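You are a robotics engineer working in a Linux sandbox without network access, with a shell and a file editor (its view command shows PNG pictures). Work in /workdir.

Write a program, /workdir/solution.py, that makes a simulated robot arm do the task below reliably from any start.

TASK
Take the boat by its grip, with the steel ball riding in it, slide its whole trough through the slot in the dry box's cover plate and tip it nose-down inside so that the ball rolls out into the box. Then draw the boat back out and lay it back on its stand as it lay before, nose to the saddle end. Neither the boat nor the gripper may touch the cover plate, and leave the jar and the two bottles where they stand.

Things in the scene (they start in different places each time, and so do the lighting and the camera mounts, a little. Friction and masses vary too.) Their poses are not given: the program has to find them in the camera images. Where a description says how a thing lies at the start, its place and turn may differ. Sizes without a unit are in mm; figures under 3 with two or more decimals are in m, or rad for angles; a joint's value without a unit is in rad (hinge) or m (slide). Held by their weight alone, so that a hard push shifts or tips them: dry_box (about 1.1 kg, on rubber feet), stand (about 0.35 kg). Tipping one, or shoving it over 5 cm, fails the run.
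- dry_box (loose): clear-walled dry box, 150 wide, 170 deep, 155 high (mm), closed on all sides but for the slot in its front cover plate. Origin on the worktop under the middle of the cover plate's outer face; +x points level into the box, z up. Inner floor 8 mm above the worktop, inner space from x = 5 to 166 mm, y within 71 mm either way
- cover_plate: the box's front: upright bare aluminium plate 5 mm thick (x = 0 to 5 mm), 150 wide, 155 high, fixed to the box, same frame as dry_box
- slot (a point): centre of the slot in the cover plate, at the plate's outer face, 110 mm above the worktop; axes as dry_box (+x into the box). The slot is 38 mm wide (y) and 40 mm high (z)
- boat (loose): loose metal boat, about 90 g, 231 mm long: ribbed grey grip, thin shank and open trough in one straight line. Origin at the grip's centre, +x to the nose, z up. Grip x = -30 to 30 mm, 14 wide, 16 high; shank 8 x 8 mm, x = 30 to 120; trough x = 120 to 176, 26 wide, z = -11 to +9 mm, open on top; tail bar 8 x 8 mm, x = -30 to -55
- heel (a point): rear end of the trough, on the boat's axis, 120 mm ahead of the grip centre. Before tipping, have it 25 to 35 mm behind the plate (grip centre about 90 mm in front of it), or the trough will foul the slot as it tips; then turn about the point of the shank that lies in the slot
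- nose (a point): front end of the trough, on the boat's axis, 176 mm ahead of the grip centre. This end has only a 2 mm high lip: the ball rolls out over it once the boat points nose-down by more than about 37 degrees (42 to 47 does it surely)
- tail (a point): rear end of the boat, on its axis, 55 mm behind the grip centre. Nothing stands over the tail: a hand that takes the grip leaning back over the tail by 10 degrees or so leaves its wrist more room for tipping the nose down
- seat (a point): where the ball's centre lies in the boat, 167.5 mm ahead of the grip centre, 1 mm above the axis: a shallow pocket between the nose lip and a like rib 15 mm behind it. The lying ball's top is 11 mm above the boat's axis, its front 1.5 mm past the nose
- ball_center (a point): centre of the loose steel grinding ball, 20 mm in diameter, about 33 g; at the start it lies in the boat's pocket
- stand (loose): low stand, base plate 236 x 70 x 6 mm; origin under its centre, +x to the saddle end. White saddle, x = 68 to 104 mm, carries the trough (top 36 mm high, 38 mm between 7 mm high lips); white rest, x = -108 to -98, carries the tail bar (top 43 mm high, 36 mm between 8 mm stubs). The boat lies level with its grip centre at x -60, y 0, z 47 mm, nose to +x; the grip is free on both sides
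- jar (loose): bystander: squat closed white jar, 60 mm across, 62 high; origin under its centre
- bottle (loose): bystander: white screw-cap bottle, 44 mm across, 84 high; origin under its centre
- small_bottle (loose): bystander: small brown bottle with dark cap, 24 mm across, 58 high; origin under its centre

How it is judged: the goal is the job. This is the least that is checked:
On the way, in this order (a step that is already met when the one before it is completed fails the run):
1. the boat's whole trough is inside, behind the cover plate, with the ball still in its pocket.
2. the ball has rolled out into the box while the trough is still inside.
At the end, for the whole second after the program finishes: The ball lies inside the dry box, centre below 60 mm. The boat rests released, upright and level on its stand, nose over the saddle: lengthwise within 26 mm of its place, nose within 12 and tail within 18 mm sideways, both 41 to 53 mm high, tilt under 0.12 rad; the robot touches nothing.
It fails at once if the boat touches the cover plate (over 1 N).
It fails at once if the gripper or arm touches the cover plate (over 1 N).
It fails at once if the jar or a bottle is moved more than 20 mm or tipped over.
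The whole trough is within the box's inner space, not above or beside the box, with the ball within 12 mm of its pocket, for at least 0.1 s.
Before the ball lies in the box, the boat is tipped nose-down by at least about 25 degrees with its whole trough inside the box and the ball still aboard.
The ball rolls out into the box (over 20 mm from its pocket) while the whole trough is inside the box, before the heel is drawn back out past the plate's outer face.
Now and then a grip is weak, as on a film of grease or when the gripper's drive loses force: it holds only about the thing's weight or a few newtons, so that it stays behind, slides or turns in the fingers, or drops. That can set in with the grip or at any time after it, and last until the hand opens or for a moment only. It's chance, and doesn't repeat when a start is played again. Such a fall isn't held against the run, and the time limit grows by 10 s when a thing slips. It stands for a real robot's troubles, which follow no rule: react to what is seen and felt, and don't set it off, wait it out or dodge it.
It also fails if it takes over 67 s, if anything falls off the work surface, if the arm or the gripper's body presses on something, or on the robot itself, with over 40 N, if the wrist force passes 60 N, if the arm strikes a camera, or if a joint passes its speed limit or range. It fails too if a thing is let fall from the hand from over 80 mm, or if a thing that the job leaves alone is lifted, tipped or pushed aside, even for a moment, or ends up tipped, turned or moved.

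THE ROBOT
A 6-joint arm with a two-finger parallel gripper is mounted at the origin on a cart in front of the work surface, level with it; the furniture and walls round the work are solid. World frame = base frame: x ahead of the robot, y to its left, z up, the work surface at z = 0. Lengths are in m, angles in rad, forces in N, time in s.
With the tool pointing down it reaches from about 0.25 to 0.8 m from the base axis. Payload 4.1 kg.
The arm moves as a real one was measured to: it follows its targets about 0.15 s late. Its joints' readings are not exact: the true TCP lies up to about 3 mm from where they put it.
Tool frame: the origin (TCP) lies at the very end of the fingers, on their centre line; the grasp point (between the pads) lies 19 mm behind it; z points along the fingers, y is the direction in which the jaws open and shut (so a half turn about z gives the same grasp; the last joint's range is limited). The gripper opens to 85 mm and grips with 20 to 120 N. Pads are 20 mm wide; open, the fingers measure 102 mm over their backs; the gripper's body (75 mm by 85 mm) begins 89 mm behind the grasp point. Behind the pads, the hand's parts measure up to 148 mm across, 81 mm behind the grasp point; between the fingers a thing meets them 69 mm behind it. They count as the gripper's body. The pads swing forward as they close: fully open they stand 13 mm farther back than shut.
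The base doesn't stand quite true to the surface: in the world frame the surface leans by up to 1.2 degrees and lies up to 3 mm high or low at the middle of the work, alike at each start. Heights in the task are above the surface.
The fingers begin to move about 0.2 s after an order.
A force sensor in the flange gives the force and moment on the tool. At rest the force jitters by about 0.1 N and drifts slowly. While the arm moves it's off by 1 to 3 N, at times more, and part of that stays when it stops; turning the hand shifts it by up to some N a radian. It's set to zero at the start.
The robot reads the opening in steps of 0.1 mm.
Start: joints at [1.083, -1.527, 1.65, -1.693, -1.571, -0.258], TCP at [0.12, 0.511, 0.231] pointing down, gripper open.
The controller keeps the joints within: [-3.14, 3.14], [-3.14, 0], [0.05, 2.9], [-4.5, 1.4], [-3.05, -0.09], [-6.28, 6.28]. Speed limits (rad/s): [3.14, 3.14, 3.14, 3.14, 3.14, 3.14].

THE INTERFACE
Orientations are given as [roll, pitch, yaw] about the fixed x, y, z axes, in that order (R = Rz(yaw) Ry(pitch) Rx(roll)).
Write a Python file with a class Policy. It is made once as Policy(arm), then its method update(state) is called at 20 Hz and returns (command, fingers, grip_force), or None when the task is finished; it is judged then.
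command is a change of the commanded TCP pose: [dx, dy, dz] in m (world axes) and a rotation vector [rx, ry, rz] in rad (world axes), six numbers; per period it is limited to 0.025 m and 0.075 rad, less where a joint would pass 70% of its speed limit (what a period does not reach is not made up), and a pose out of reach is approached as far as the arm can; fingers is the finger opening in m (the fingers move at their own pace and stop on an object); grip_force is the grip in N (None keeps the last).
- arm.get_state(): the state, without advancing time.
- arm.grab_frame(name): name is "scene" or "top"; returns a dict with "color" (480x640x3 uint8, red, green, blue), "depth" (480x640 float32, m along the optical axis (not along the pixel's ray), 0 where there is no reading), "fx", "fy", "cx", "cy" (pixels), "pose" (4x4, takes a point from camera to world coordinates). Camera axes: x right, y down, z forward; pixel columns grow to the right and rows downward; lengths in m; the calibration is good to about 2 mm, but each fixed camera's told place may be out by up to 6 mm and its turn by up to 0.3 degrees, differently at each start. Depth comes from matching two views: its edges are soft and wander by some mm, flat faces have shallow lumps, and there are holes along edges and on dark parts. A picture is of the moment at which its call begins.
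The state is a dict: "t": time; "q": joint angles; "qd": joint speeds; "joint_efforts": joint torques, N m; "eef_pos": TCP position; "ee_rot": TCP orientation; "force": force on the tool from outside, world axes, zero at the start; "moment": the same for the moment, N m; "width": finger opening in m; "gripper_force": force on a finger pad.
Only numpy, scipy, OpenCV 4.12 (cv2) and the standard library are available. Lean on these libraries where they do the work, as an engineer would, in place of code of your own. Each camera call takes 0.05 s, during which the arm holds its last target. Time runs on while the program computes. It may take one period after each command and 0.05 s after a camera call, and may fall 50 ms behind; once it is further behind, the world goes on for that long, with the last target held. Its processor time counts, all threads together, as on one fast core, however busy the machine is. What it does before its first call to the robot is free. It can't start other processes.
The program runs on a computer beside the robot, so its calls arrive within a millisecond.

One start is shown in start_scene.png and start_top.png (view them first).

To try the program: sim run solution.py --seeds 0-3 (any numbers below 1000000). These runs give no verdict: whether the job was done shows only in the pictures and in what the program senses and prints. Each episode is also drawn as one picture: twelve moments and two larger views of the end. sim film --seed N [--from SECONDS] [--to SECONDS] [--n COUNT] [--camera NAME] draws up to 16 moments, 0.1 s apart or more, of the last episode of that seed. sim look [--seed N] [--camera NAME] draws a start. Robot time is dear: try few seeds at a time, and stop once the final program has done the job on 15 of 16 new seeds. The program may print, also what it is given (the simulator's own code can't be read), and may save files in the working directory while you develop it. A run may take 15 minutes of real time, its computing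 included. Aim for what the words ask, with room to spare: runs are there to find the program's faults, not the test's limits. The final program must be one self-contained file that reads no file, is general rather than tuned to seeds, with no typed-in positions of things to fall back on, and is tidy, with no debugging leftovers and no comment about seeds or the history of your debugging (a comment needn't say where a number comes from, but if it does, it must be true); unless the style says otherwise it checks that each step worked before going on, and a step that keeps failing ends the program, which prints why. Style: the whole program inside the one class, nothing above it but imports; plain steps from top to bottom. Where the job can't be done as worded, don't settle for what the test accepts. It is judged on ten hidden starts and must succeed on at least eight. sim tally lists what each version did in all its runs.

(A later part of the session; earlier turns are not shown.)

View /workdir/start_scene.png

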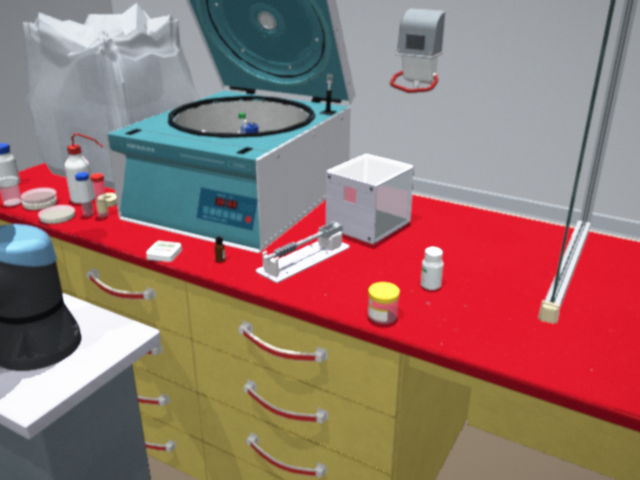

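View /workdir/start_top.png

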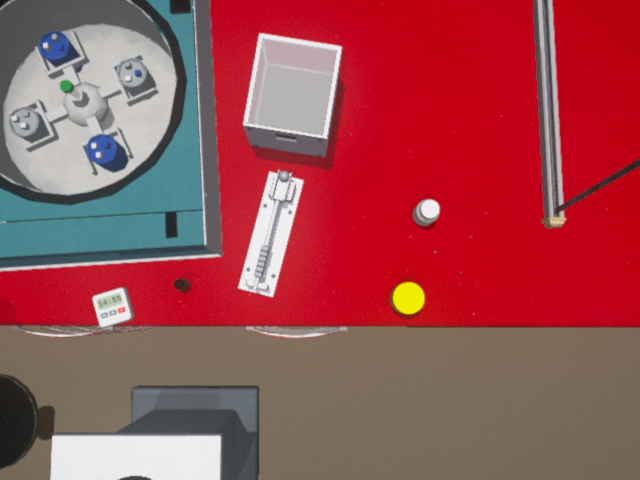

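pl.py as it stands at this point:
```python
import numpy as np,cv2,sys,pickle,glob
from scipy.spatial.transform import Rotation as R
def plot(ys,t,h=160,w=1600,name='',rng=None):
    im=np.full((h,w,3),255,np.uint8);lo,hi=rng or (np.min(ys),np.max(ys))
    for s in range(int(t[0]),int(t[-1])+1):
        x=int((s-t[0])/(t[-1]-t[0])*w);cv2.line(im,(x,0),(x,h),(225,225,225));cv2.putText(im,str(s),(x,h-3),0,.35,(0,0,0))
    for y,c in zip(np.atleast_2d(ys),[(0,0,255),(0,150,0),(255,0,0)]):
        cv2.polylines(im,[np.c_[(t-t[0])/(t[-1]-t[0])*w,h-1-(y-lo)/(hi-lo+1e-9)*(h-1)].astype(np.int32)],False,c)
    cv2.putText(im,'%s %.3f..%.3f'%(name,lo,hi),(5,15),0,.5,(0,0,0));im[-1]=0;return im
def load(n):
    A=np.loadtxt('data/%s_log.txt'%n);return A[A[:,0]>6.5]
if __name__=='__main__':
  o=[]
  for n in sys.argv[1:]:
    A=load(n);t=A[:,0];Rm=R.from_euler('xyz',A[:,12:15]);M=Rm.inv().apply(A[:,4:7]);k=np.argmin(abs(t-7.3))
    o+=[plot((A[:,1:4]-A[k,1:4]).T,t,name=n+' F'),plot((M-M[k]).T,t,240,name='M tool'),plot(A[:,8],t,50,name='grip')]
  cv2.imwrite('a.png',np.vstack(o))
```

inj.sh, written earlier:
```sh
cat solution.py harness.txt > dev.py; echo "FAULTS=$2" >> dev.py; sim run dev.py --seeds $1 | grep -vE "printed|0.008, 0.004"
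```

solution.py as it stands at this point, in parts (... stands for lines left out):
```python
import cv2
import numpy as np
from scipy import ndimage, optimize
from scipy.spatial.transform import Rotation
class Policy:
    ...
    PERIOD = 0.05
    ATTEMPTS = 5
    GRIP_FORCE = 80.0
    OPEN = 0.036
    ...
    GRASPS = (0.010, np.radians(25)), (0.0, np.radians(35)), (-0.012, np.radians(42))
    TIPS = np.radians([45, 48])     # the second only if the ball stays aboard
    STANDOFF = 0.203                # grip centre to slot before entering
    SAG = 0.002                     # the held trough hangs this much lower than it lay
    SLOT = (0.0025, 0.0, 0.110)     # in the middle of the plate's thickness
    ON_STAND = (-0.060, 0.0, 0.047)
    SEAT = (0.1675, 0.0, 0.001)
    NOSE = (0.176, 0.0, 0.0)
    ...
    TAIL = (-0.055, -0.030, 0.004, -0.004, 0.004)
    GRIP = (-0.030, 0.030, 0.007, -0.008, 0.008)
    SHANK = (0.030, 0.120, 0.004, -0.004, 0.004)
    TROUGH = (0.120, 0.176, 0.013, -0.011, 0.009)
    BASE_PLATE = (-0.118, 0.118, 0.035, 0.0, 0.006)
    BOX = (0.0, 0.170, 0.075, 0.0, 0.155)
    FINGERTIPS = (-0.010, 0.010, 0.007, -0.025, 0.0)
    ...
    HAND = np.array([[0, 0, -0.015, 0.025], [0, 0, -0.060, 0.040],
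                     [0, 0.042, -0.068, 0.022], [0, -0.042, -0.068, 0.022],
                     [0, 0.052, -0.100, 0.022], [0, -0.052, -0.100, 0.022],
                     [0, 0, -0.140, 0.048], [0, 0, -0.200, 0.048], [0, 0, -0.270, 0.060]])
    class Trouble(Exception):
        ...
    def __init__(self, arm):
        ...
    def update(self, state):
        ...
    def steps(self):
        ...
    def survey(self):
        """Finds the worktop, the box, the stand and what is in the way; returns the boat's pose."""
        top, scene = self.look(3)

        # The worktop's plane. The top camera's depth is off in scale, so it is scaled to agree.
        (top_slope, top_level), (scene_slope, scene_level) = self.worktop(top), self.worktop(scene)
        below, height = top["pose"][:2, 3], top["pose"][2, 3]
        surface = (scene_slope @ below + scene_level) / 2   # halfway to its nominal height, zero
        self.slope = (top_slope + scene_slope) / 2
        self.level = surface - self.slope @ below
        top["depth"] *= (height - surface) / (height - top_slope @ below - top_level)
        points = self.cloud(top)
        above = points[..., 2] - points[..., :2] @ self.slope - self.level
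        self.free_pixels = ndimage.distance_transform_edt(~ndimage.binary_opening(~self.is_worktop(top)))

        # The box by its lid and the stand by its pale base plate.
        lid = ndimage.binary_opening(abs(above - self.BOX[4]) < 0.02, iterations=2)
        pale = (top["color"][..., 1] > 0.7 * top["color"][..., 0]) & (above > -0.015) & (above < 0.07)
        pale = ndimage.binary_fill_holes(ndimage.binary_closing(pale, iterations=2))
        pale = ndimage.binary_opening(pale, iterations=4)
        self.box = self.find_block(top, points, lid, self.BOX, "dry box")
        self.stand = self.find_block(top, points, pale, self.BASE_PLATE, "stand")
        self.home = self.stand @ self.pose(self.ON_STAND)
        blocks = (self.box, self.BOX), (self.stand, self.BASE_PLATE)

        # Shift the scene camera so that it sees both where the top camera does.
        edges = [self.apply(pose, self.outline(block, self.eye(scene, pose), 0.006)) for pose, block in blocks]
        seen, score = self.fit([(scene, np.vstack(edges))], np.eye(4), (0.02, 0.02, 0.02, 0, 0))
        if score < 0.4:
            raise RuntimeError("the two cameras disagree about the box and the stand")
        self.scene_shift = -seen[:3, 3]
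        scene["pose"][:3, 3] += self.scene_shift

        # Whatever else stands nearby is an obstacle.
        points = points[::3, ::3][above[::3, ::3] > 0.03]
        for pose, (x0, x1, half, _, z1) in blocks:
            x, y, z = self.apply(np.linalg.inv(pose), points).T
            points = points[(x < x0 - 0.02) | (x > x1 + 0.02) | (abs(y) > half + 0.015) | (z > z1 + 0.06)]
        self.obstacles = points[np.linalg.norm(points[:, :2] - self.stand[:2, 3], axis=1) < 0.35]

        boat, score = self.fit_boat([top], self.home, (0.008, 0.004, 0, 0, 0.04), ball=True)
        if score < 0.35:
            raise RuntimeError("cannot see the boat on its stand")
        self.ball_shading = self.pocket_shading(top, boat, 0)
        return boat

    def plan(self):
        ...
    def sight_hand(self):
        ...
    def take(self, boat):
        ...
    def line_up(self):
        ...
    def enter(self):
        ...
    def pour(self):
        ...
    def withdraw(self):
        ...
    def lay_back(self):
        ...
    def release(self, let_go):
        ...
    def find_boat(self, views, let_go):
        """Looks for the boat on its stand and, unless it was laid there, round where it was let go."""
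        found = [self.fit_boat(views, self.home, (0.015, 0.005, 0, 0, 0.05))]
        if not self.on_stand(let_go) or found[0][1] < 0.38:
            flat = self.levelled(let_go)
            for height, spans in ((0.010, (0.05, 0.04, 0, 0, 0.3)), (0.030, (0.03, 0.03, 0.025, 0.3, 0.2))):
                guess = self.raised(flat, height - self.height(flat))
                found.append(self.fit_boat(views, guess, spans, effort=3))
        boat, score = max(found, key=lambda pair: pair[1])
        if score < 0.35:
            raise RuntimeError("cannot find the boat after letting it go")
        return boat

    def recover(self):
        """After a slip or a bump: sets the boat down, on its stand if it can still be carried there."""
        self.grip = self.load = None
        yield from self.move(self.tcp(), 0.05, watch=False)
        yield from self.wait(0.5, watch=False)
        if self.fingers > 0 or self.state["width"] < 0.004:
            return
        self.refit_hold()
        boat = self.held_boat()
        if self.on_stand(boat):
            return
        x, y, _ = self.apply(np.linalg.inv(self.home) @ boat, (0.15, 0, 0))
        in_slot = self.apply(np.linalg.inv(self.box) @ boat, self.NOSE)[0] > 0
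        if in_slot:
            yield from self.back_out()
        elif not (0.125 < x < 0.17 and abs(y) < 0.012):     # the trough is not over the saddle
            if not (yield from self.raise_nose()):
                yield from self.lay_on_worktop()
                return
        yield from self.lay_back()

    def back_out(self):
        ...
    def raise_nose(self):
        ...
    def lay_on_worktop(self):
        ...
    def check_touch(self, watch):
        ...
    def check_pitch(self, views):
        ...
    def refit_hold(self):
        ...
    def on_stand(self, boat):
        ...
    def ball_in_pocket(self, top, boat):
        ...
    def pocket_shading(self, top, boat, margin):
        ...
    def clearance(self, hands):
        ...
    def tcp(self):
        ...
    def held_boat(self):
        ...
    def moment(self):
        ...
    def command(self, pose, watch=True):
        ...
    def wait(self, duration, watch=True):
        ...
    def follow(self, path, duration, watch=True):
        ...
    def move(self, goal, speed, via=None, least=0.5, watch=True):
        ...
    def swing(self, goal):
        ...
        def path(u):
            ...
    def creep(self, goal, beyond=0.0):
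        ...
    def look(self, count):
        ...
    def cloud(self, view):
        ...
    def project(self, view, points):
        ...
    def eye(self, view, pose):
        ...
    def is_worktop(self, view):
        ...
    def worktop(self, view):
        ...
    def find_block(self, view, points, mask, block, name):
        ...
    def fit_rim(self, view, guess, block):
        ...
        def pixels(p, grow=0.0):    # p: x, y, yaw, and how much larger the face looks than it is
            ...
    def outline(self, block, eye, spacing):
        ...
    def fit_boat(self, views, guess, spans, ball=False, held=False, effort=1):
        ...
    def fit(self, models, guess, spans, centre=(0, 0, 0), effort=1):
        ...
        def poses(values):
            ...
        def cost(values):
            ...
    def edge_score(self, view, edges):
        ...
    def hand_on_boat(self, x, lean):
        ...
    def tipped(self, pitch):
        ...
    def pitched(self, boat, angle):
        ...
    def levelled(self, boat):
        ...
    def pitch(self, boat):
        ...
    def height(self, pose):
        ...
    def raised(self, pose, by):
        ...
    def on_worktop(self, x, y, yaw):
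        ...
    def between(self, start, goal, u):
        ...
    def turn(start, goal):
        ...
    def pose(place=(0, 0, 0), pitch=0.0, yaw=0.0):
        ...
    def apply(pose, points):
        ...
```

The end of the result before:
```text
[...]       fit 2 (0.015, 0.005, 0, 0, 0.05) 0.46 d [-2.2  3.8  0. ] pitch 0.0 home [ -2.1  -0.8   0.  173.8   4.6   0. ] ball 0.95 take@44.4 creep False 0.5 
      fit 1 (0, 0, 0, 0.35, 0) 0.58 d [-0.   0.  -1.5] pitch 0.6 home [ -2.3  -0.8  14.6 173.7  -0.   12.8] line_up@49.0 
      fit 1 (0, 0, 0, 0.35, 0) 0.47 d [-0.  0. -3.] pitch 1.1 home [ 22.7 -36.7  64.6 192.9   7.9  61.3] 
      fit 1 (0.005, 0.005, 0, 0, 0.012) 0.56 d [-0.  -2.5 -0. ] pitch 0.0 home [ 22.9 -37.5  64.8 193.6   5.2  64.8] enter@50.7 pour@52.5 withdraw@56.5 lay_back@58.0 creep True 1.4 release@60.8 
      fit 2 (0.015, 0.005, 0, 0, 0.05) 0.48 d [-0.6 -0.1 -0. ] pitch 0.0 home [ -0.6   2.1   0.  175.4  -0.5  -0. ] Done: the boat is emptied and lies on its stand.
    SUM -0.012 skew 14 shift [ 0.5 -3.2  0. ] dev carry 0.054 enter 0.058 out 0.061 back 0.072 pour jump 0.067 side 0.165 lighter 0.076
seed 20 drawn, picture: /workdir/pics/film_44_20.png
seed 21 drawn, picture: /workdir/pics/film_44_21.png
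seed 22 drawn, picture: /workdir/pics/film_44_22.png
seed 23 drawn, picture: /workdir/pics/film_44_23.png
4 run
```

```bash
cd /workdir; python3 - <<'E'
from pl import *
np.set_printoptions(suppress=True,precision=3,linewidth=200)
for n,a,b in (('r0.42168',9.5,10.2),('r0.42168',17.3,18),('r0.40594',36.3,37),('r0.40594',13.3,14.8)):
    A=load(n);t=A[:,0];M=R.from_euler('xyz',A[:,12:15]).inv().apply(A[:,4:7]);k=np.argmin(abs(t-9.3))
    B=np.c_[t,(A[:,11]-A[k,11])*1e3,A[:,1:4]-A[k,1:4],M-M[k],A[:,7]*1e3,A[:,8]]
    print(B[(t>a)&(t<b)])
E
```

View /workdir/pics/film_44_21.png

```text
[[ 9.542  0.     0.069  0.121  0.042  0.015 -0.    -0.004 15.07   0.   ]
 [ 9.592  0.31  -0.803  0.685  6.324  0.085  0.431 -0.028  8.78  77.835]
 [ 9.642  0.39   0.213 -0.057  3.051 -0.026  0.441 -0.025  8.65  80.775]
 [ 9.692  0.37   0.107 -0.088  3.175 -0.021  0.435 -0.016  8.65  80.769]
 [ 9.742  0.41   0.235 -0.306  3.597 -0.114  0.448 -0.065  8.65  80.947]
 [ 9.792  0.42   0.006 -0.305  3.135 -0.05   0.475 -0.067  8.65  80.981]
 [ 9.842  0.16   0.538 -0.431  1.179 -0.06   0.305 -0.009 12.84  18.954]
 [ 9.892  0.18   0.44  -0.4    0.2   -0.052  0.201 -0.002 12.84  18.914]
 [ 9.942  0.19   0.297 -0.157  0.162 -0.048  0.178 -0.011 12.71  19.505]
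 [ 9.992  0.21   0.013  0.332  0.8   -0.018  0.072 -0.007 12.45  25.455]
 [10.042  0.23   0.206  0.212  0.424 -0.041  0.103 -0.011 12.31  26.109]
 [10.092  0.22   0.112 -0.104  0.712 -0.023  0.076 -0.005 12.31  26.113]
 [10.142  0.23  -0.023  0.062  0.793 -0.005  0.037 -0.007 12.31  26.125]
 [10.192  0.22   0.075 -0.142  1.139  0.011  0.025  0.001 12.31  26.13 ]]
[[17.333  0.31  -0.873  0.217  6.482  0.07   0.418 -0.019  8.78  77.918]
 [17.383  0.37  -0.11  -0.244  3.458  0.015  0.389 -0.006  8.65  80.873]
 [17.433  0.37  -0.072 -0.075  3.375  0.013  0.381 -0.01   8.65  80.867]
 [17.483  0.38  -0.841 -0.257  4.821 -0.223  0.362 -0.016  8.65  81.202]
 [17.533  0.4   -0.52   0.118  3.862 -0.046  0.347 -0.011  8.65  81.1  ]
 [17.583  0.18   0.166  0.206 -0.995 -0.027 -0.053 -0.002 13.36  10.926]
 [17.633  0.1    0.09   0.057 -0.429 -0.034  0.016  0.004 13.76   5.125]
 [17.683  0.1    0.343 -0.217 -0.275 -0.045  0.04   0.01  13.76   4.781]
 [17.733  0.09   0.509 -0.095 -0.236 -0.029  0.027  0.006 13.76   4.773]
 [17.783  0.11   0.08  -0.046 -0.502 -0.041  0.021 -0.003 13.76   4.765]
 [17.833  0.12   0.344  0.079 -0.557 -0.024 -0.011  0.01  13.76   4.764]
 [17.883  0.12  -0.004  0.052 -0.54  -0.011 -0.031 -0.002 13.76   4.772]
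 [17.933  0.11  -0.026  0.298 -0.342 -0.006 -0.077 -0.003 13.76   4.788]
 [17.983  0.11   0.269  0.065 -0.627  0.005 -0.082 -0.003 13.76   4.786]]
[[36.317 -1.13  -0.076 -0.162 -0.349 -0.012  0.008  0.01  36.03   0.   ]
 [36.367 -1.12   0.074 -0.205 -0.186 -0.012  0.    -0.003 30.     0.   ]
 [36.417 -1.13   0.046 -0.12  -0.198 -0.006  0.003  0.007 22.53   0.   ]
 [36.467 -1.13   0.124 -0.122 -0.354 -0.007 -0.003  0.003 15.07   0.   ]
 [36.517 -0.88  -0.841  0.519  2.968  0.022  0.374 -0.01   9.96  80.402]
 [36.567 -0.88  -0.562  0.294  2.544  0.022  0.38  -0.003  9.96  80.249]
 [36.617 -0.88  -0.476  0.089  2.358  0.036  0.38  -0.01   9.96  80.245]
 [36.667 -0.91  -0.519  0.112  1.925 -0.01   0.305 -0.027  9.96  80.494]
 [36.717 -0.98  -0.109  0.101 -0.83  -0.01  -0.091 -0.005 12.97  22.465]
 [36.767 -1.11   0.068 -0.238 -0.576 -0.031 -0.011 -0.007 13.76   5.197]
 [36.817 -1.13   0.057 -0.06  -0.348 -0.023 -0.006  0.001 13.76   5.217]
 [36.867 -1.13   0.122 -0.141 -0.123 -0.031 -0.01  -0.005 13.76   5.224]
 [36.917 -1.13  -0.071 -0.206 -0.454 -0.025 -0.017 -0.001 13.76   5.224]
 [36.967 -1.12   0.206  0.12  -0.196 -0.027 -0.031 -0.01  13.76   5.221]]
[[13.35  12.9    0.122 -0.072 -0.906  0.    -0.251  0.002 13.76   3.758]
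 [13.4   12.72  -0.185 -0.134 -1.147 -0.004 -0.251 -0.008 13.76   3.757]
 [13.45  12.52  -0.133 -0.16  -1.406 -0.001 -0.26  -0.001 13.76   3.758]
 [13.5   12.31  -0.071 -0.312 -0.754 -0.014 -0.261 -0.006 13.76   3.759]
 [13.55  12.12   0.368 -0.077 -1.183 -0.011 -0.28  -0.003 13.76   3.761]
 [13.6   11.92   0.343 -0.012 -1.236 -0.01  -0.283  0.006 13.76   3.762]
 [13.65  11.73   0.083 -0.23  -1.465 -0.01  -0.301  0.008 13.76   3.762]
 [13.7   11.57   0.126  0.296 -1.429 -0.015 -0.291 -0.001 13.76   3.764]
 [13.75  11.43   0.213 -0.132 -1.392 -0.028 -0.301 -0.002 13.76   3.764]
 [13.8   11.32   0.105 -0.07  -1.04  -0.017 -0.303  0.01  13.76   3.765]
 [13.85  11.29   0.397 -0.022 -1.07  -0.03  -0.31   0.013 13.76   3.765]
 [13.9   11.18  -0.14  -0.492 -0.951 -0.022 -0.315  0.013 13.76   3.765]
 [13.95  11.14  -0.267 -0.621 -0.66  -0.023 -0.315  0.019 13.76   3.765]
 [14.    11.12  -0.009 -0.347 -0.833 -0.036 -0.321  0.006 13.76   3.765]
 [14.05  11.12  -0.202 -0.273 -0.637 -0.022 -0.317  0.01  13.76   3.767]
 [14.1   11.12   0.017 -0.467 -1.068 -0.032 -0.31   0.016 13.76   3.768]
 [14.15  11.12  -0.097 -0.32  -0.861 -0.029 -0.321  0.014 13.76   3.769]
 [14.2   11.03  -0.024 -0.389 -0.751 -0.023 -0.307  0.01  13.76   3.783]
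 [14.25  10.77  -0.126 -0.254 -0.75  -0.013 -0.249  0.001 13.76   3.802]
 [14.3   10.36  -0.237  0.137 -0.034 -0.011 -0.138  0.004 13.76   3.824]
 [14.35   9.88  -0.455 -0.089 -0.504 -0.    -0.137  0.003 13.76   3.826]
 [14.4    9.34  -0.54   0.101 -0.074  0.012 -0.118 -0.002 13.76   3.824]
 [14.45   8.77  -0.101  0.415 -0.5    0.004 -0.152 -0.002 13.76   3.822]
 [14.5    8.52  -0.264  0.31  -0.222  0.006 -0.125  0.009 13.76   3.811]
 [14.55   8.73   0.065  0.135 -0.399  0.006 -0.174  0.01  13.76   3.779]
 [14.6    8.95   0.176  0.013 -0.45   0.005 -0.235  0.015 13.76   3.765]
 [14.65   9.08   0.108  0.239 -0.659  0.012 -0.288  0.018 13.76   3.76 ]
 [14.7    9.24   0.018  0.024  0.236  0.008 -0.087  0.012 19.78   0.   ]
 [14.75   9.3   -0.066  0.272 -0.01   0.002 -0.105  0.007 27.25   0.   ]]
```

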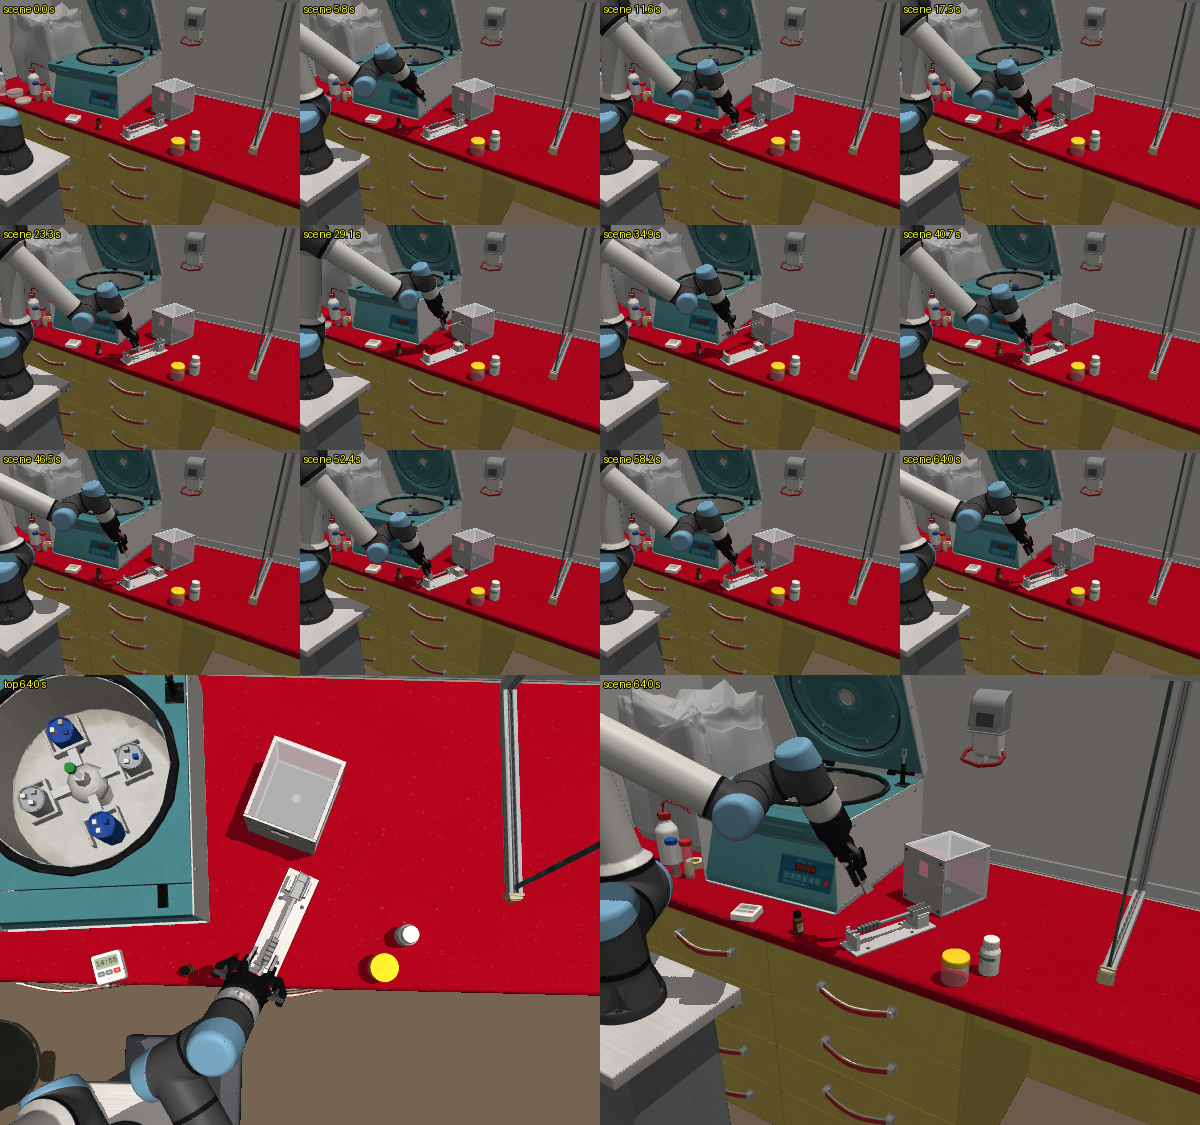

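```bash
cd /workdir; python3 - <<'E'
s=open('solution.py').read()
def rep(a,b,n=1):
    global s
    assert s.count(a)==n,(a,s.count(a))
    s=s.replace(a,b)
a=s.index("        found = [self.fit_boat(views, self.home, (0.015");b=s.index("        if score < 0.35:\n            raise RuntimeError(\"cannot find the boat after")
s=s[:a]+'''        boat, score = self.fit_boat(views, self.home, (0.015, 0.005, 0, 0, 0.05))
        if not self.on_stand(let_go) or score < 0.38:
            flat = self.levelled(let_go)
            for height, spans in ((0.010, (0.05, 0.04, 0, 0, 0.3)), (0.030, (0.03, 0.03, 0.025, 0.3, 0.2))):
                guess = self.raised(flat, height - self.height(flat))
                other, other_score = self.fit_boat(views, guess, spans, effort=3)
                if other_score > score + 0.05:      # a freer fit always scores a little better
                    boat, score = other, other_score
'''+s[b:]
rep('''        yield from self.move(self.tcp(), 0.05, watch=False)
        yield from self.wait(0.5, watch=False)
        if self.fingers > 0 or self.state["width"] < 0.004:
            return
        self.refit_hold()
        boat = self.held_boat()
        if self.on_stand(boat):
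            return
''','''        yield from self.move(self.tcp(), 0.05, watch=False)
        if self.fingers > 0 or self.on_stand(self.held_boat()):     # it has not been lifted yet
            return
        yield from self.wait(0.5, watch=False)
        if self.state["width"] < 0.004:                             # it has fallen out
            return
        self.refit_hold()
        boat = self.held_boat()
''')
open('solution.py','w').write(s)
E
cat solution.py > t3.py; cat >> t3.py <<'E'

import pickle
H=Policy
class Policy(H):
    def look(s,n):
        v=H.look(s,n);s.n='d2/r%.5f_00.pkl'%v[0]['pose'][0,3]
        pickle.dump((s.state,[{a:(b.round().astype(np.uint8) if a=='color' else b) for a,b in x.items() if a!='tensor'} for x in v],{}),open('/workdir/'+s.n,'wb'));return v
    def steps(s):
        b=s.survey();c=s.clearance;L=[];s.clearance=lambda h:(L.append(c(h)),L[-1])[1];s.plan()
        print(s.n,'grasp',s.grasp[0],'skew',round(np.degrees(s.turn(s.box,s.mouth)[2])),'room',round(max(L)*1e3),'home',(s.home[:2,3]*1e3).round(),'box',(s.box[:2,3]*1e3).round(),'boat',(s.apply(np.linalg.inv(s.home)@b,[0,0,0])*1e3).round())
        return
        yield
E
mkdir -p d2; sim run t3.py --seeds 100-139 | grep -vE "peaks|printed|drawn" | paste - - | sed 's/(.*computed)//'
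sh inj.sh 24-27 "{'42101':('pour',1.9,.2,.0141),'40442':('enter',1.3,.15,.0140),'40150':('lay_back',.45,.3,.025),'41108':('line_up',1.1,99,.0138)}"
```

```text
seed 100: ran 	    d2/r0.39142_00.pkl grasp 0.01 skew 4 room 19 home [ 426. -241.] box [ 672. -317.] boat [ 1. -2.  0.]
seed 101: ran 	    d2/r0.40308_00.pkl grasp 0.01 skew 0 room 86 home [ 411. -272.] box [ 672. -366.] boat [ 2. -1.  0.]
seed 102: ran 	    d2/r0.42891_00.pkl grasp 0.01 skew 12 room 15 home [ 451. -274.] box [ 680. -252.] boat [ 2. -3.  0.]
seed 103: ran 	    d2/r0.40870_00.pkl grasp 0.01 skew 0 room 86 home [ 428. -323.] box [ 653. -324.] boat [ 0. -1. -0.]
seed 104: ran 	    d2/r0.39782_00.pkl grasp 0.01 skew 0 room 96 home [ 405. -289.] box [ 637. -389.] boat [0. 2. 0.]
seed 105: ran 	    d2/r0.40947_00.pkl grasp 0.01 skew 4 room 17 home [ 417. -339.] box [ 680. -264.] boat [-0. -2.  0.]
seed 106: ran 	    d2/r0.38889_00.pkl grasp 0.01 skew 0 room 50 home [ 431. -251.] box [ 688. -372.] boat [-1. -3.  0.]
seed 107: ran 	    d2/r0.39922_00.pkl grasp 0.01 skew 0 room 32 home [ 427. -264.] box [ 679. -290.] boat [-2.  2.  0.]
seed 108: ran 	    d2/r0.40126_00.pkl grasp 0.01 skew 0 room 44 home [ 407. -377.] box [ 661. -329.] boat [-1. -0.  0.]
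seed 109: ran 	    d2/r0.40177_00.pkl grasp 0.01 skew 0 room 60 home [ 440. -283.] box [ 643. -347.] boat [0. 2. 0.]
seed 110: ran 	    d2/r0.39920_00.pkl grasp 0.01 skew 6 room 12 home [ 396. -288.] box [ 619. -260.] boat [-2.  0. -0.]
seed 111: ran 	    d2/r0.42874_00.pkl grasp 0.01 skew 0 room 56 home [ 435. -364.] box [ 655. -320.] boat [-1. -1.  0.]
seed 112: ran 	    d2/r0.40199_00.pkl grasp 0.01 skew 10 room 17 home [ 406. -305.] box [ 651. -272.] boat [-1.  1. -0.]
seed 113: ran 	    d2/r0.43308_00.pkl grasp 0.01 skew 0 room 71 home [ 423. -256.] box [ 626. -361.] boat [-2.  0.  0.]
seed 114: ran 	    d2/r0.40858_00.pkl grasp 0.01 skew 0 room 18 home [ 450. -252.] box [ 709. -286.] boat [ 2. -2.  0.]
seed 115: ran 	    d2/r0.40612_00.pkl grasp 0.01 skew 0 room 60 home [ 398. -354.] box [ 639. -306.] boat [-2.  0.  0.]
seed 116: ran 	    d2/r0.42433_00.pkl grasp 0.01 skew 0 room 49 home [ 426. -294.] box [ 640. -285.] boat [-0.  1.  0.]
seed 117: ran 	    d2/r0.43006_00.pkl grasp 0.01 skew 0 room 85 home [ 429. -303.] box [ 678. -364.] boat [-1.  1.  0.]
seed 118: ran 	    d2/r0.41762_00.pkl grasp 0.01 skew 0 room 28 home [ 459. -292.] box [ 675. -320.] boat [-1.  2.  0.]
seed 119: ran 	    d2/r0.40234_00.pkl grasp 0.01 skew 2 room 16 home [ 449. -235.] box [ 669. -296.] boat [-0.  3.  0.]
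seed 120: ran 	    d2/r0.42017_00.pkl grasp 0.01 skew 0 room 56 home [ 456. -298.] box [ 701. -328.] boat [2. 1. 0.]
seed 121: ran 	    d2/r0.38813_00.pkl grasp 0.01 skew 2 room 12 home [ 440. -304.] box [ 702. -275.] boat [-1. -3.  0.]
seed 122: ran 	    d2/r0.39829_00.pkl grasp 0.0 skew 6 room 12 home [ 477. -240.] box [ 688. -293.] boat [2. 3. 0.]
seed 123: ran 	    d2/r0.40399_00.pkl grasp 0.01 skew 0 room 42 home [ 410. -274.] box [ 670. -327.] boat [ 1.  3. -0.]
seed 124: ran 	    d2/r0.41297_00.pkl grasp 0.01 skew 0 room 31 home [ 475. -249.] box [ 687. -305.] boat [-0. -1.  0.]
seed 125: ran 	    d2/r0.42601_00.pkl grasp 0.01 skew 14 room 15 home [ 397. -302.] box [ 626. -255.] boat [-2. -3.  0.]
seed 126: ran 	    d2/r0.42720_00.pkl grasp 0.01 skew 0 room 109 home [ 404. -373.] box [ 619. -349.] boat [ 0. -2. -0.]
seed 127: ran 	    d2/r0.42473_00.pkl grasp 0.01 skew 0 room 75 home [ 411. -315.] box [ 654. -313.] boat [-2. -4.  0.]
seed 128: ran 	    d2/r0.41087_00.pkl grasp 0.01 skew 0 room 42 home [ 399. -320.] box [ 644. -311.] boat [ 0. -1.  0.]
seed 129: ran 	    d2/r0.41435_00.pkl grasp 0.01 skew 0 room 14 home [ 450. -195.] box [ 673. -263.] boat [ 1. -1.  0.]
seed 130: ran 	    d2/r0.41366_00.pkl grasp 0.01 skew 0 room 22 home [ 466. -234.] box [ 670. -292.] boat [ 1. -2.  0.]
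seed 131: ran 	    d2/r0.39358_00.pkl grasp 0.01 skew 0 room 36 home [ 401. -273.] box [ 649. -329.] boat [-0.  2. -0.]
seed 132: ran 	    d2/r0.41957_00.pkl grasp 0.01 skew 0 room 44 home [ 441. -267.] box [ 656. -294.] boat [ 2. -1. -0.]
seed 133: ran 	    d2/r0.41776_00.pkl grasp 0.01 skew 4 room 13 home [ 495. -263.] box [ 711. -267.] boat [0. 2. 0.]
seed 134: ran 	    d2/r0.42665_00.pkl grasp 0.01 skew 0 room 61 home [ 408. -301.] box [ 604. -480.] boat [-1. -0.  0.]
seed 135: ran 	    d2/r0.39963_00.pkl grasp 0.01 skew 0 room 27 home [ 404. -353.] box [ 695. -265.] boat [ 1.  1. -0.]
seed 136: ran 	    d2/r0.41681_00.pkl grasp 0.01 skew 0 room 32 home [ 452. -228.] box [ 647. -357.] boat [-1.  1.  0.]
seed 137: ran 	    d2/r0.39816_00.pkl grasp 0.01 skew 4 room 14 home [ 409. -312.] box [ 648. -258.] boat [-2. -1.  0.]
seed 138: ran 	    d2/r0.41332_00.pkl grasp 0.01 skew 0 room 25 home [ 435. -220.] box [ 663. -272.] boat [-2.  1. -0.]
seed 139: ran 	    d2/r0.43394_00.pkl grasp 0.01 skew 6 room 19 home [ 449. -262.] box [ 665. -301.] boat [1. 2. 0.]
40 run	
seed 24: ran (30.26 s, 1.66 s of it while the program computed)
  peaks (forces smoothed over 0.04 s; joint_speed as a share of its limit): {'wrist_N': 3.91, 'joint_speed': 0.42}
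    /workdir/data/r0.42101 
    recover@9.8 release@10.3 
      fit 2 (0.015, 0.005, 0, 0, 0.05) 0.51 d [1.3 2.9 0. ] pitch -0.0 home [  1.3   1.8   0.  177.3   3.    0. ] ball 0.96 take@12.8 creep False 0.5 
      fit 1 (0, 0, 0, 0.35, 0) 0.56 d [-0.  -0.   0.5] pitch -0.2 home [  1.1   1.7  14.7 177.1  -0.1  15.2] line_up@17.5 
      fit 1 (0, 0, 0, 0.35, 0) 0.58 d [-0.   0.  -0.3] pitch 0.1 home [ 10.4  10.   64.9 182.4  47.5  64.4] 
      fit 1 (0.005, 0.005, 0, 0, 0.012) 0.72 d [2.8 0.1 0. ] pitch 0.0 home [ 12.8  12.4  64.8 185.2  47.9  64.8] enter@19.2 pour@21.0 INJECT ('pour', 1.9, 0.2, 0.0141) At 23.2 s the grip has changed; setting the boat down.
    recover@23.2 release@24.2 
      fit 2 (0.015, 0.005, 0, 0, 0.05) 0.25 d [ 1.7 -4.7 -0. ] pitch -0.0 home [  1.7  -6.4  -0.  177.7  -4.4  -0. ] 
      fit 2 (0.05, 0.04, 0, 0, 0.3) 0.27 d [-25.9  20.   -0. ] pitch -0.0 home [115.8  51.  -37.  286.9  92.1 -37. ] 
      fit 2 (0.03, 0.03, 0.025, 0.3, 0.2) 0.27 d [-25.4  20.1 -21.7] pitch -0.0 home [116.   51.9 -38.9 287.3  92.1 -38.7] Stopped: cannot find the boat after letting it go
    SUM 0.01 skew 0 shift [-6.3  7.5  0. ] dev carry 0.048 enter 0.062 out 0.000 back 0.000 pour jump 0.059 side 0.031 lighter 1.543
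seed 25: ran (20.65 s, 0.7 s of it while the program computed)
  peaks (forces smoothed over 0.04 s; joint_speed as a share of its limit): {'wrist_N': 4.27, 'joint_speed': 0.36}
    /workdir/data/r0.40442 
      fit 1 (0, 0, 0, 0.35, 0) 0.56 d [-0.  0.  0.] pitch 0.0 home [ -1.9  -2.5  14.8 174.1  -0.   14.7] line_up@10.7 
      fit 1 (0, 0, 0, 0.35, 0) 0.57 d [-0.1  0.  -3.9] pitch 1.6 home [ 75.9  72.8  65.1 248.9  40.6  60.2] 
      fit 1 (0.005, 0.005, 0, 0, 0.012) 0.71 d [-0.7 -0.1  0. ] pitch 0.0 home [ 75.3  73.7  64.8 248.2  40.5  64.8] enter@12.4 INJECT ('enter', 1.3, 0.15, 0.014) At 14.0 s the grip has changed; setting the boat down.
    recover@14.0 
      fit 2 (0.01, 0, 0.015, 0.6, 0) 0.48 d [-3.3 -0.   7.4] pitch 17.2 home [177.4  53.9  69.8 342.6  23.2  17.6] 
      fit 2 (0.004, 0, 0.004, 0.05, 0) 0.47 d [-0.2  0.   0.3] pitch 17.1 home [177.1  54.   69.7 342.5  23.2  18.1] back_out@15.0 
      fit 2 (0.01, 0, 0.015, 0.6, 0) 0.50 d [-33.1   0.   62.3] pitch -13.3 home [162.9  56.7  51.9 331.3  25.3  92.5] 
      fit 2 (0.004, 0, 0.004, 0.05, 0) 0.49 d [-3.6 -0.  -2.6] pitch -11.1 home [158.9  57.4  54.3 328.7  25.8  88.2] 
      fit 2 (0.01, 0, 0.015, 0.6, 0) 0.38 d [-7.7 -0.  22.9] pitch 13.6 home [173.2  54.8  76.2 341.4  23.4  34.8] 
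      fit 2 (0.004, 0, 0.004, 0.05, 0) 0.38 d [0. 0. 1.] pitch 13.1 home [173.2  54.8  75.9 341.7  23.4  36. ] 
      fit 2 (0.01, 0, 0.015, 0.6, 0) 0.40 d [-30.4   0.   63.5] pitch -14.0 home [166.2  56.1  50.5 334.1  24.7  93. ] 
      fit 2 (0.004, 0, 0.004, 0.05, 0) 0.39 d [-3.4 -0.  -7.1] pitch -12.6 home [163.8  56.5  46.2 332.7  25.   84.6] Stopped: the boat hangs loose in the slot
    SUM 0.01 skew 0 shift [-5.7 -2.9  0. ] dev carry 0.106 enter 0.070 out 0.000 back 0.000 
seed 26: ran (25.97 s, 1.68 s of it while the program computed)
  peaks (forces smoothed over 0.04 s; joint_speed as a share of its limit): {'wrist_N': 3.92, 'joint_speed': 0.48}
    /workdir/data/r0.40150 
      fit 1 (0, 0, 0, 0.35, 0) 0.57 d [-0.   0.  -2.7] pitch 1.1 home [ -0.   -1.7  14.9 176.   -0.   11.4] line_up@10.6 
      fit 1 (0, 0, 0, 0.35, 0) 0.56 d [-0.  -0.  -3.6] pitch 1.5 home [  2.5  28.2  65.1 173.1  70.9  60.5] 
      fit 1 (0.005, 0.005, 0, 0, 0.012) 0.76 d [ 0.7 -1.2  0. ] pitch 0.0 home [  3.3  27.7  64.8 174.2  69.8  64.7] enter@12.3 pour@14.1 withdraw@18.1 lay_back@19.5 INJECT ('lay_back', 0.45, 0.3, 0.025) At 20.2 s the grip has changed; setting the boat down.
    recover@20.2 release@21.2 
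      fit 2 (0.015, 0.005, 0, 0, 0.05) 0.29 d [ 1.9 -3.7  0. ] pitch 0.0 home [  2.1  -9.8   0.  177.9  -2.7   0. ] 
      fit 2 (0.05, 0.04, 0, 0, 0.3) 0.35 d [25.5  9.2  0. ] pitch 0.0 home [ 23.7  39.4 -37.  199.5  47.2 -37. ] 
      fit 2 (0.03, 0.03, 0.025, 0.3, 0.2) 0.40 d [-20.6  29.3   7.7] pitch 2.6 home [-19.8  19.6  -2.6 149.9  65.6 -10.5] Stopped: cannot find the boat after letting it go
    SUM 0.01 skew 0 shift [-7.2  3.7  0. ] dev carry 0.043 enter 0.085 out 0.077 back 0.039 pour jump 0.057 side 0.059 lighter 0.064
seed 27: ran (40.35 s, 1.75 s of it while the program computed)
  peaks (forces smoothed over 0.04 s; joint_speed as a share of its limit): {'wrist_N': 5.66, 'joint_speed': 0.29}
    /workdir/data/r0.41108 
      fit 1 (0, 0, 0, 0.35, 0) 0.66 d [-0.  -0.  -0.1] pitch 0.1 home [ -0.9   3.3  14.7 175.1  -0.1  14.5] line_up@10.6 INJECT ('line_up', 1.1, 99, 0.0138) At 12.0 s the grip has changed; setting the boat down.
    recover@12.0 
      fit 2 (0.01, 0, 0.015, 0.6, 0) 0.59 d [ -7.2   0.  -41.4] pitch 39.5 home [ 53.4 -52.3  75.5 188.7 -40.3 -36.5] 
      fit 2 (0.004, 0, 0.004, 0.05, 0) 0.56 d [-0.2 -0.   0.3] pitch 39.2 home [ 53.  -52.3  75.3 188.8 -40.3 -36.1] raise_nose@13.0 lay_on_worktop@13.0 creep False 0.4 release@19.4 
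      fit 2 (0.015, 0.005, 0, 0, 0.05) 0.22 d [-0.2 -1.4  0. ] pitch -0.0 home [ -0.   -8.2   0.  175.8  -0.3   0. ] 
      fit 2 (0.05, 0.04, 0, 0, 0.3) 0.58 d [-1.  -8.4  0. ] pitch 0.0 home [ 12.6 -49.6 -37.  188.6 -51.2 -37. ] 
      fit 2 (0.03, 0.03, 0.025, 0.3, 0.2) 0.59 d [ -0.7  -8.6 -23.8] pitch 0.3 home [ 12.9 -49.3 -39.9 188.8 -51.6 -40.9] take@22.1 creep True 2.0 
      fit 2 (0.01, 0, 0.015, 0.6, 0) 0.69 d [-6.3 -0.  48.6] pitch 0.3 home [ 14.4 -50.3  53.6 190.4 -51.9  52.7] 
      fit 2 (0.004, 0, 0.004, 0.05, 0) 0.71 d [-0.3 -0.   0.3] pitch 0.1 home [ 14.1 -50.3  53.3 190.1 -51.9  53.1] lay_back@33.9 creep True 2.0 release@36.6 
      fit 2 (0.015, 0.005, 0, 0, 0.05) 0.50 d [-2.4 -0.2  0. ] pitch -0.0 home [ -2.4   0.5   0.  173.6  -0.4   0. ] ball 0.55 Stopped: the ball fell out of the boat outside the box
    SUM 0.01 skew 0 shift [ 1.9 -2.4  0. ] dev carry 0.109 enter 0.000 out 0.000 back 0.067 
seed 24 drawn, picture: /workdir/pics/film_88_24.png
seed 25 drawn, picture: /workdir/pics/film_88_25.png
seed 26 drawn, picture: /workdir/pics/film_88_26.png
seed 27 drawn, picture: /workdir/pics/film_88_27.png
4 run
```

```bash
cd /workdir; python3 -c "
import cv2,numpy as np
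cv2.imwrite('a.png',np.vstack([cv2.imread('pics/film_88_%d.png'%i)[675:] for i in (24,25,26,27)]))
import pickle
st,v,_=pickle.load(open('d2/r0.42665_00.pkl','rb'));cv2.imwrite('b.png',np.hstack([v[0]['color'],v[1]['color']])[...,::-1])"; python3 pl.py r0.40442; cp a.png c.png;python3 -c "
import cv2,numpy as np
cv2.imwrite('a.png',np.vstack([cv2.imread('pics/film_88_%d.png'%i)[675:] for i in (24,25,26,27)]))"
```

View /workdir/a.png

View /workdir/b.png

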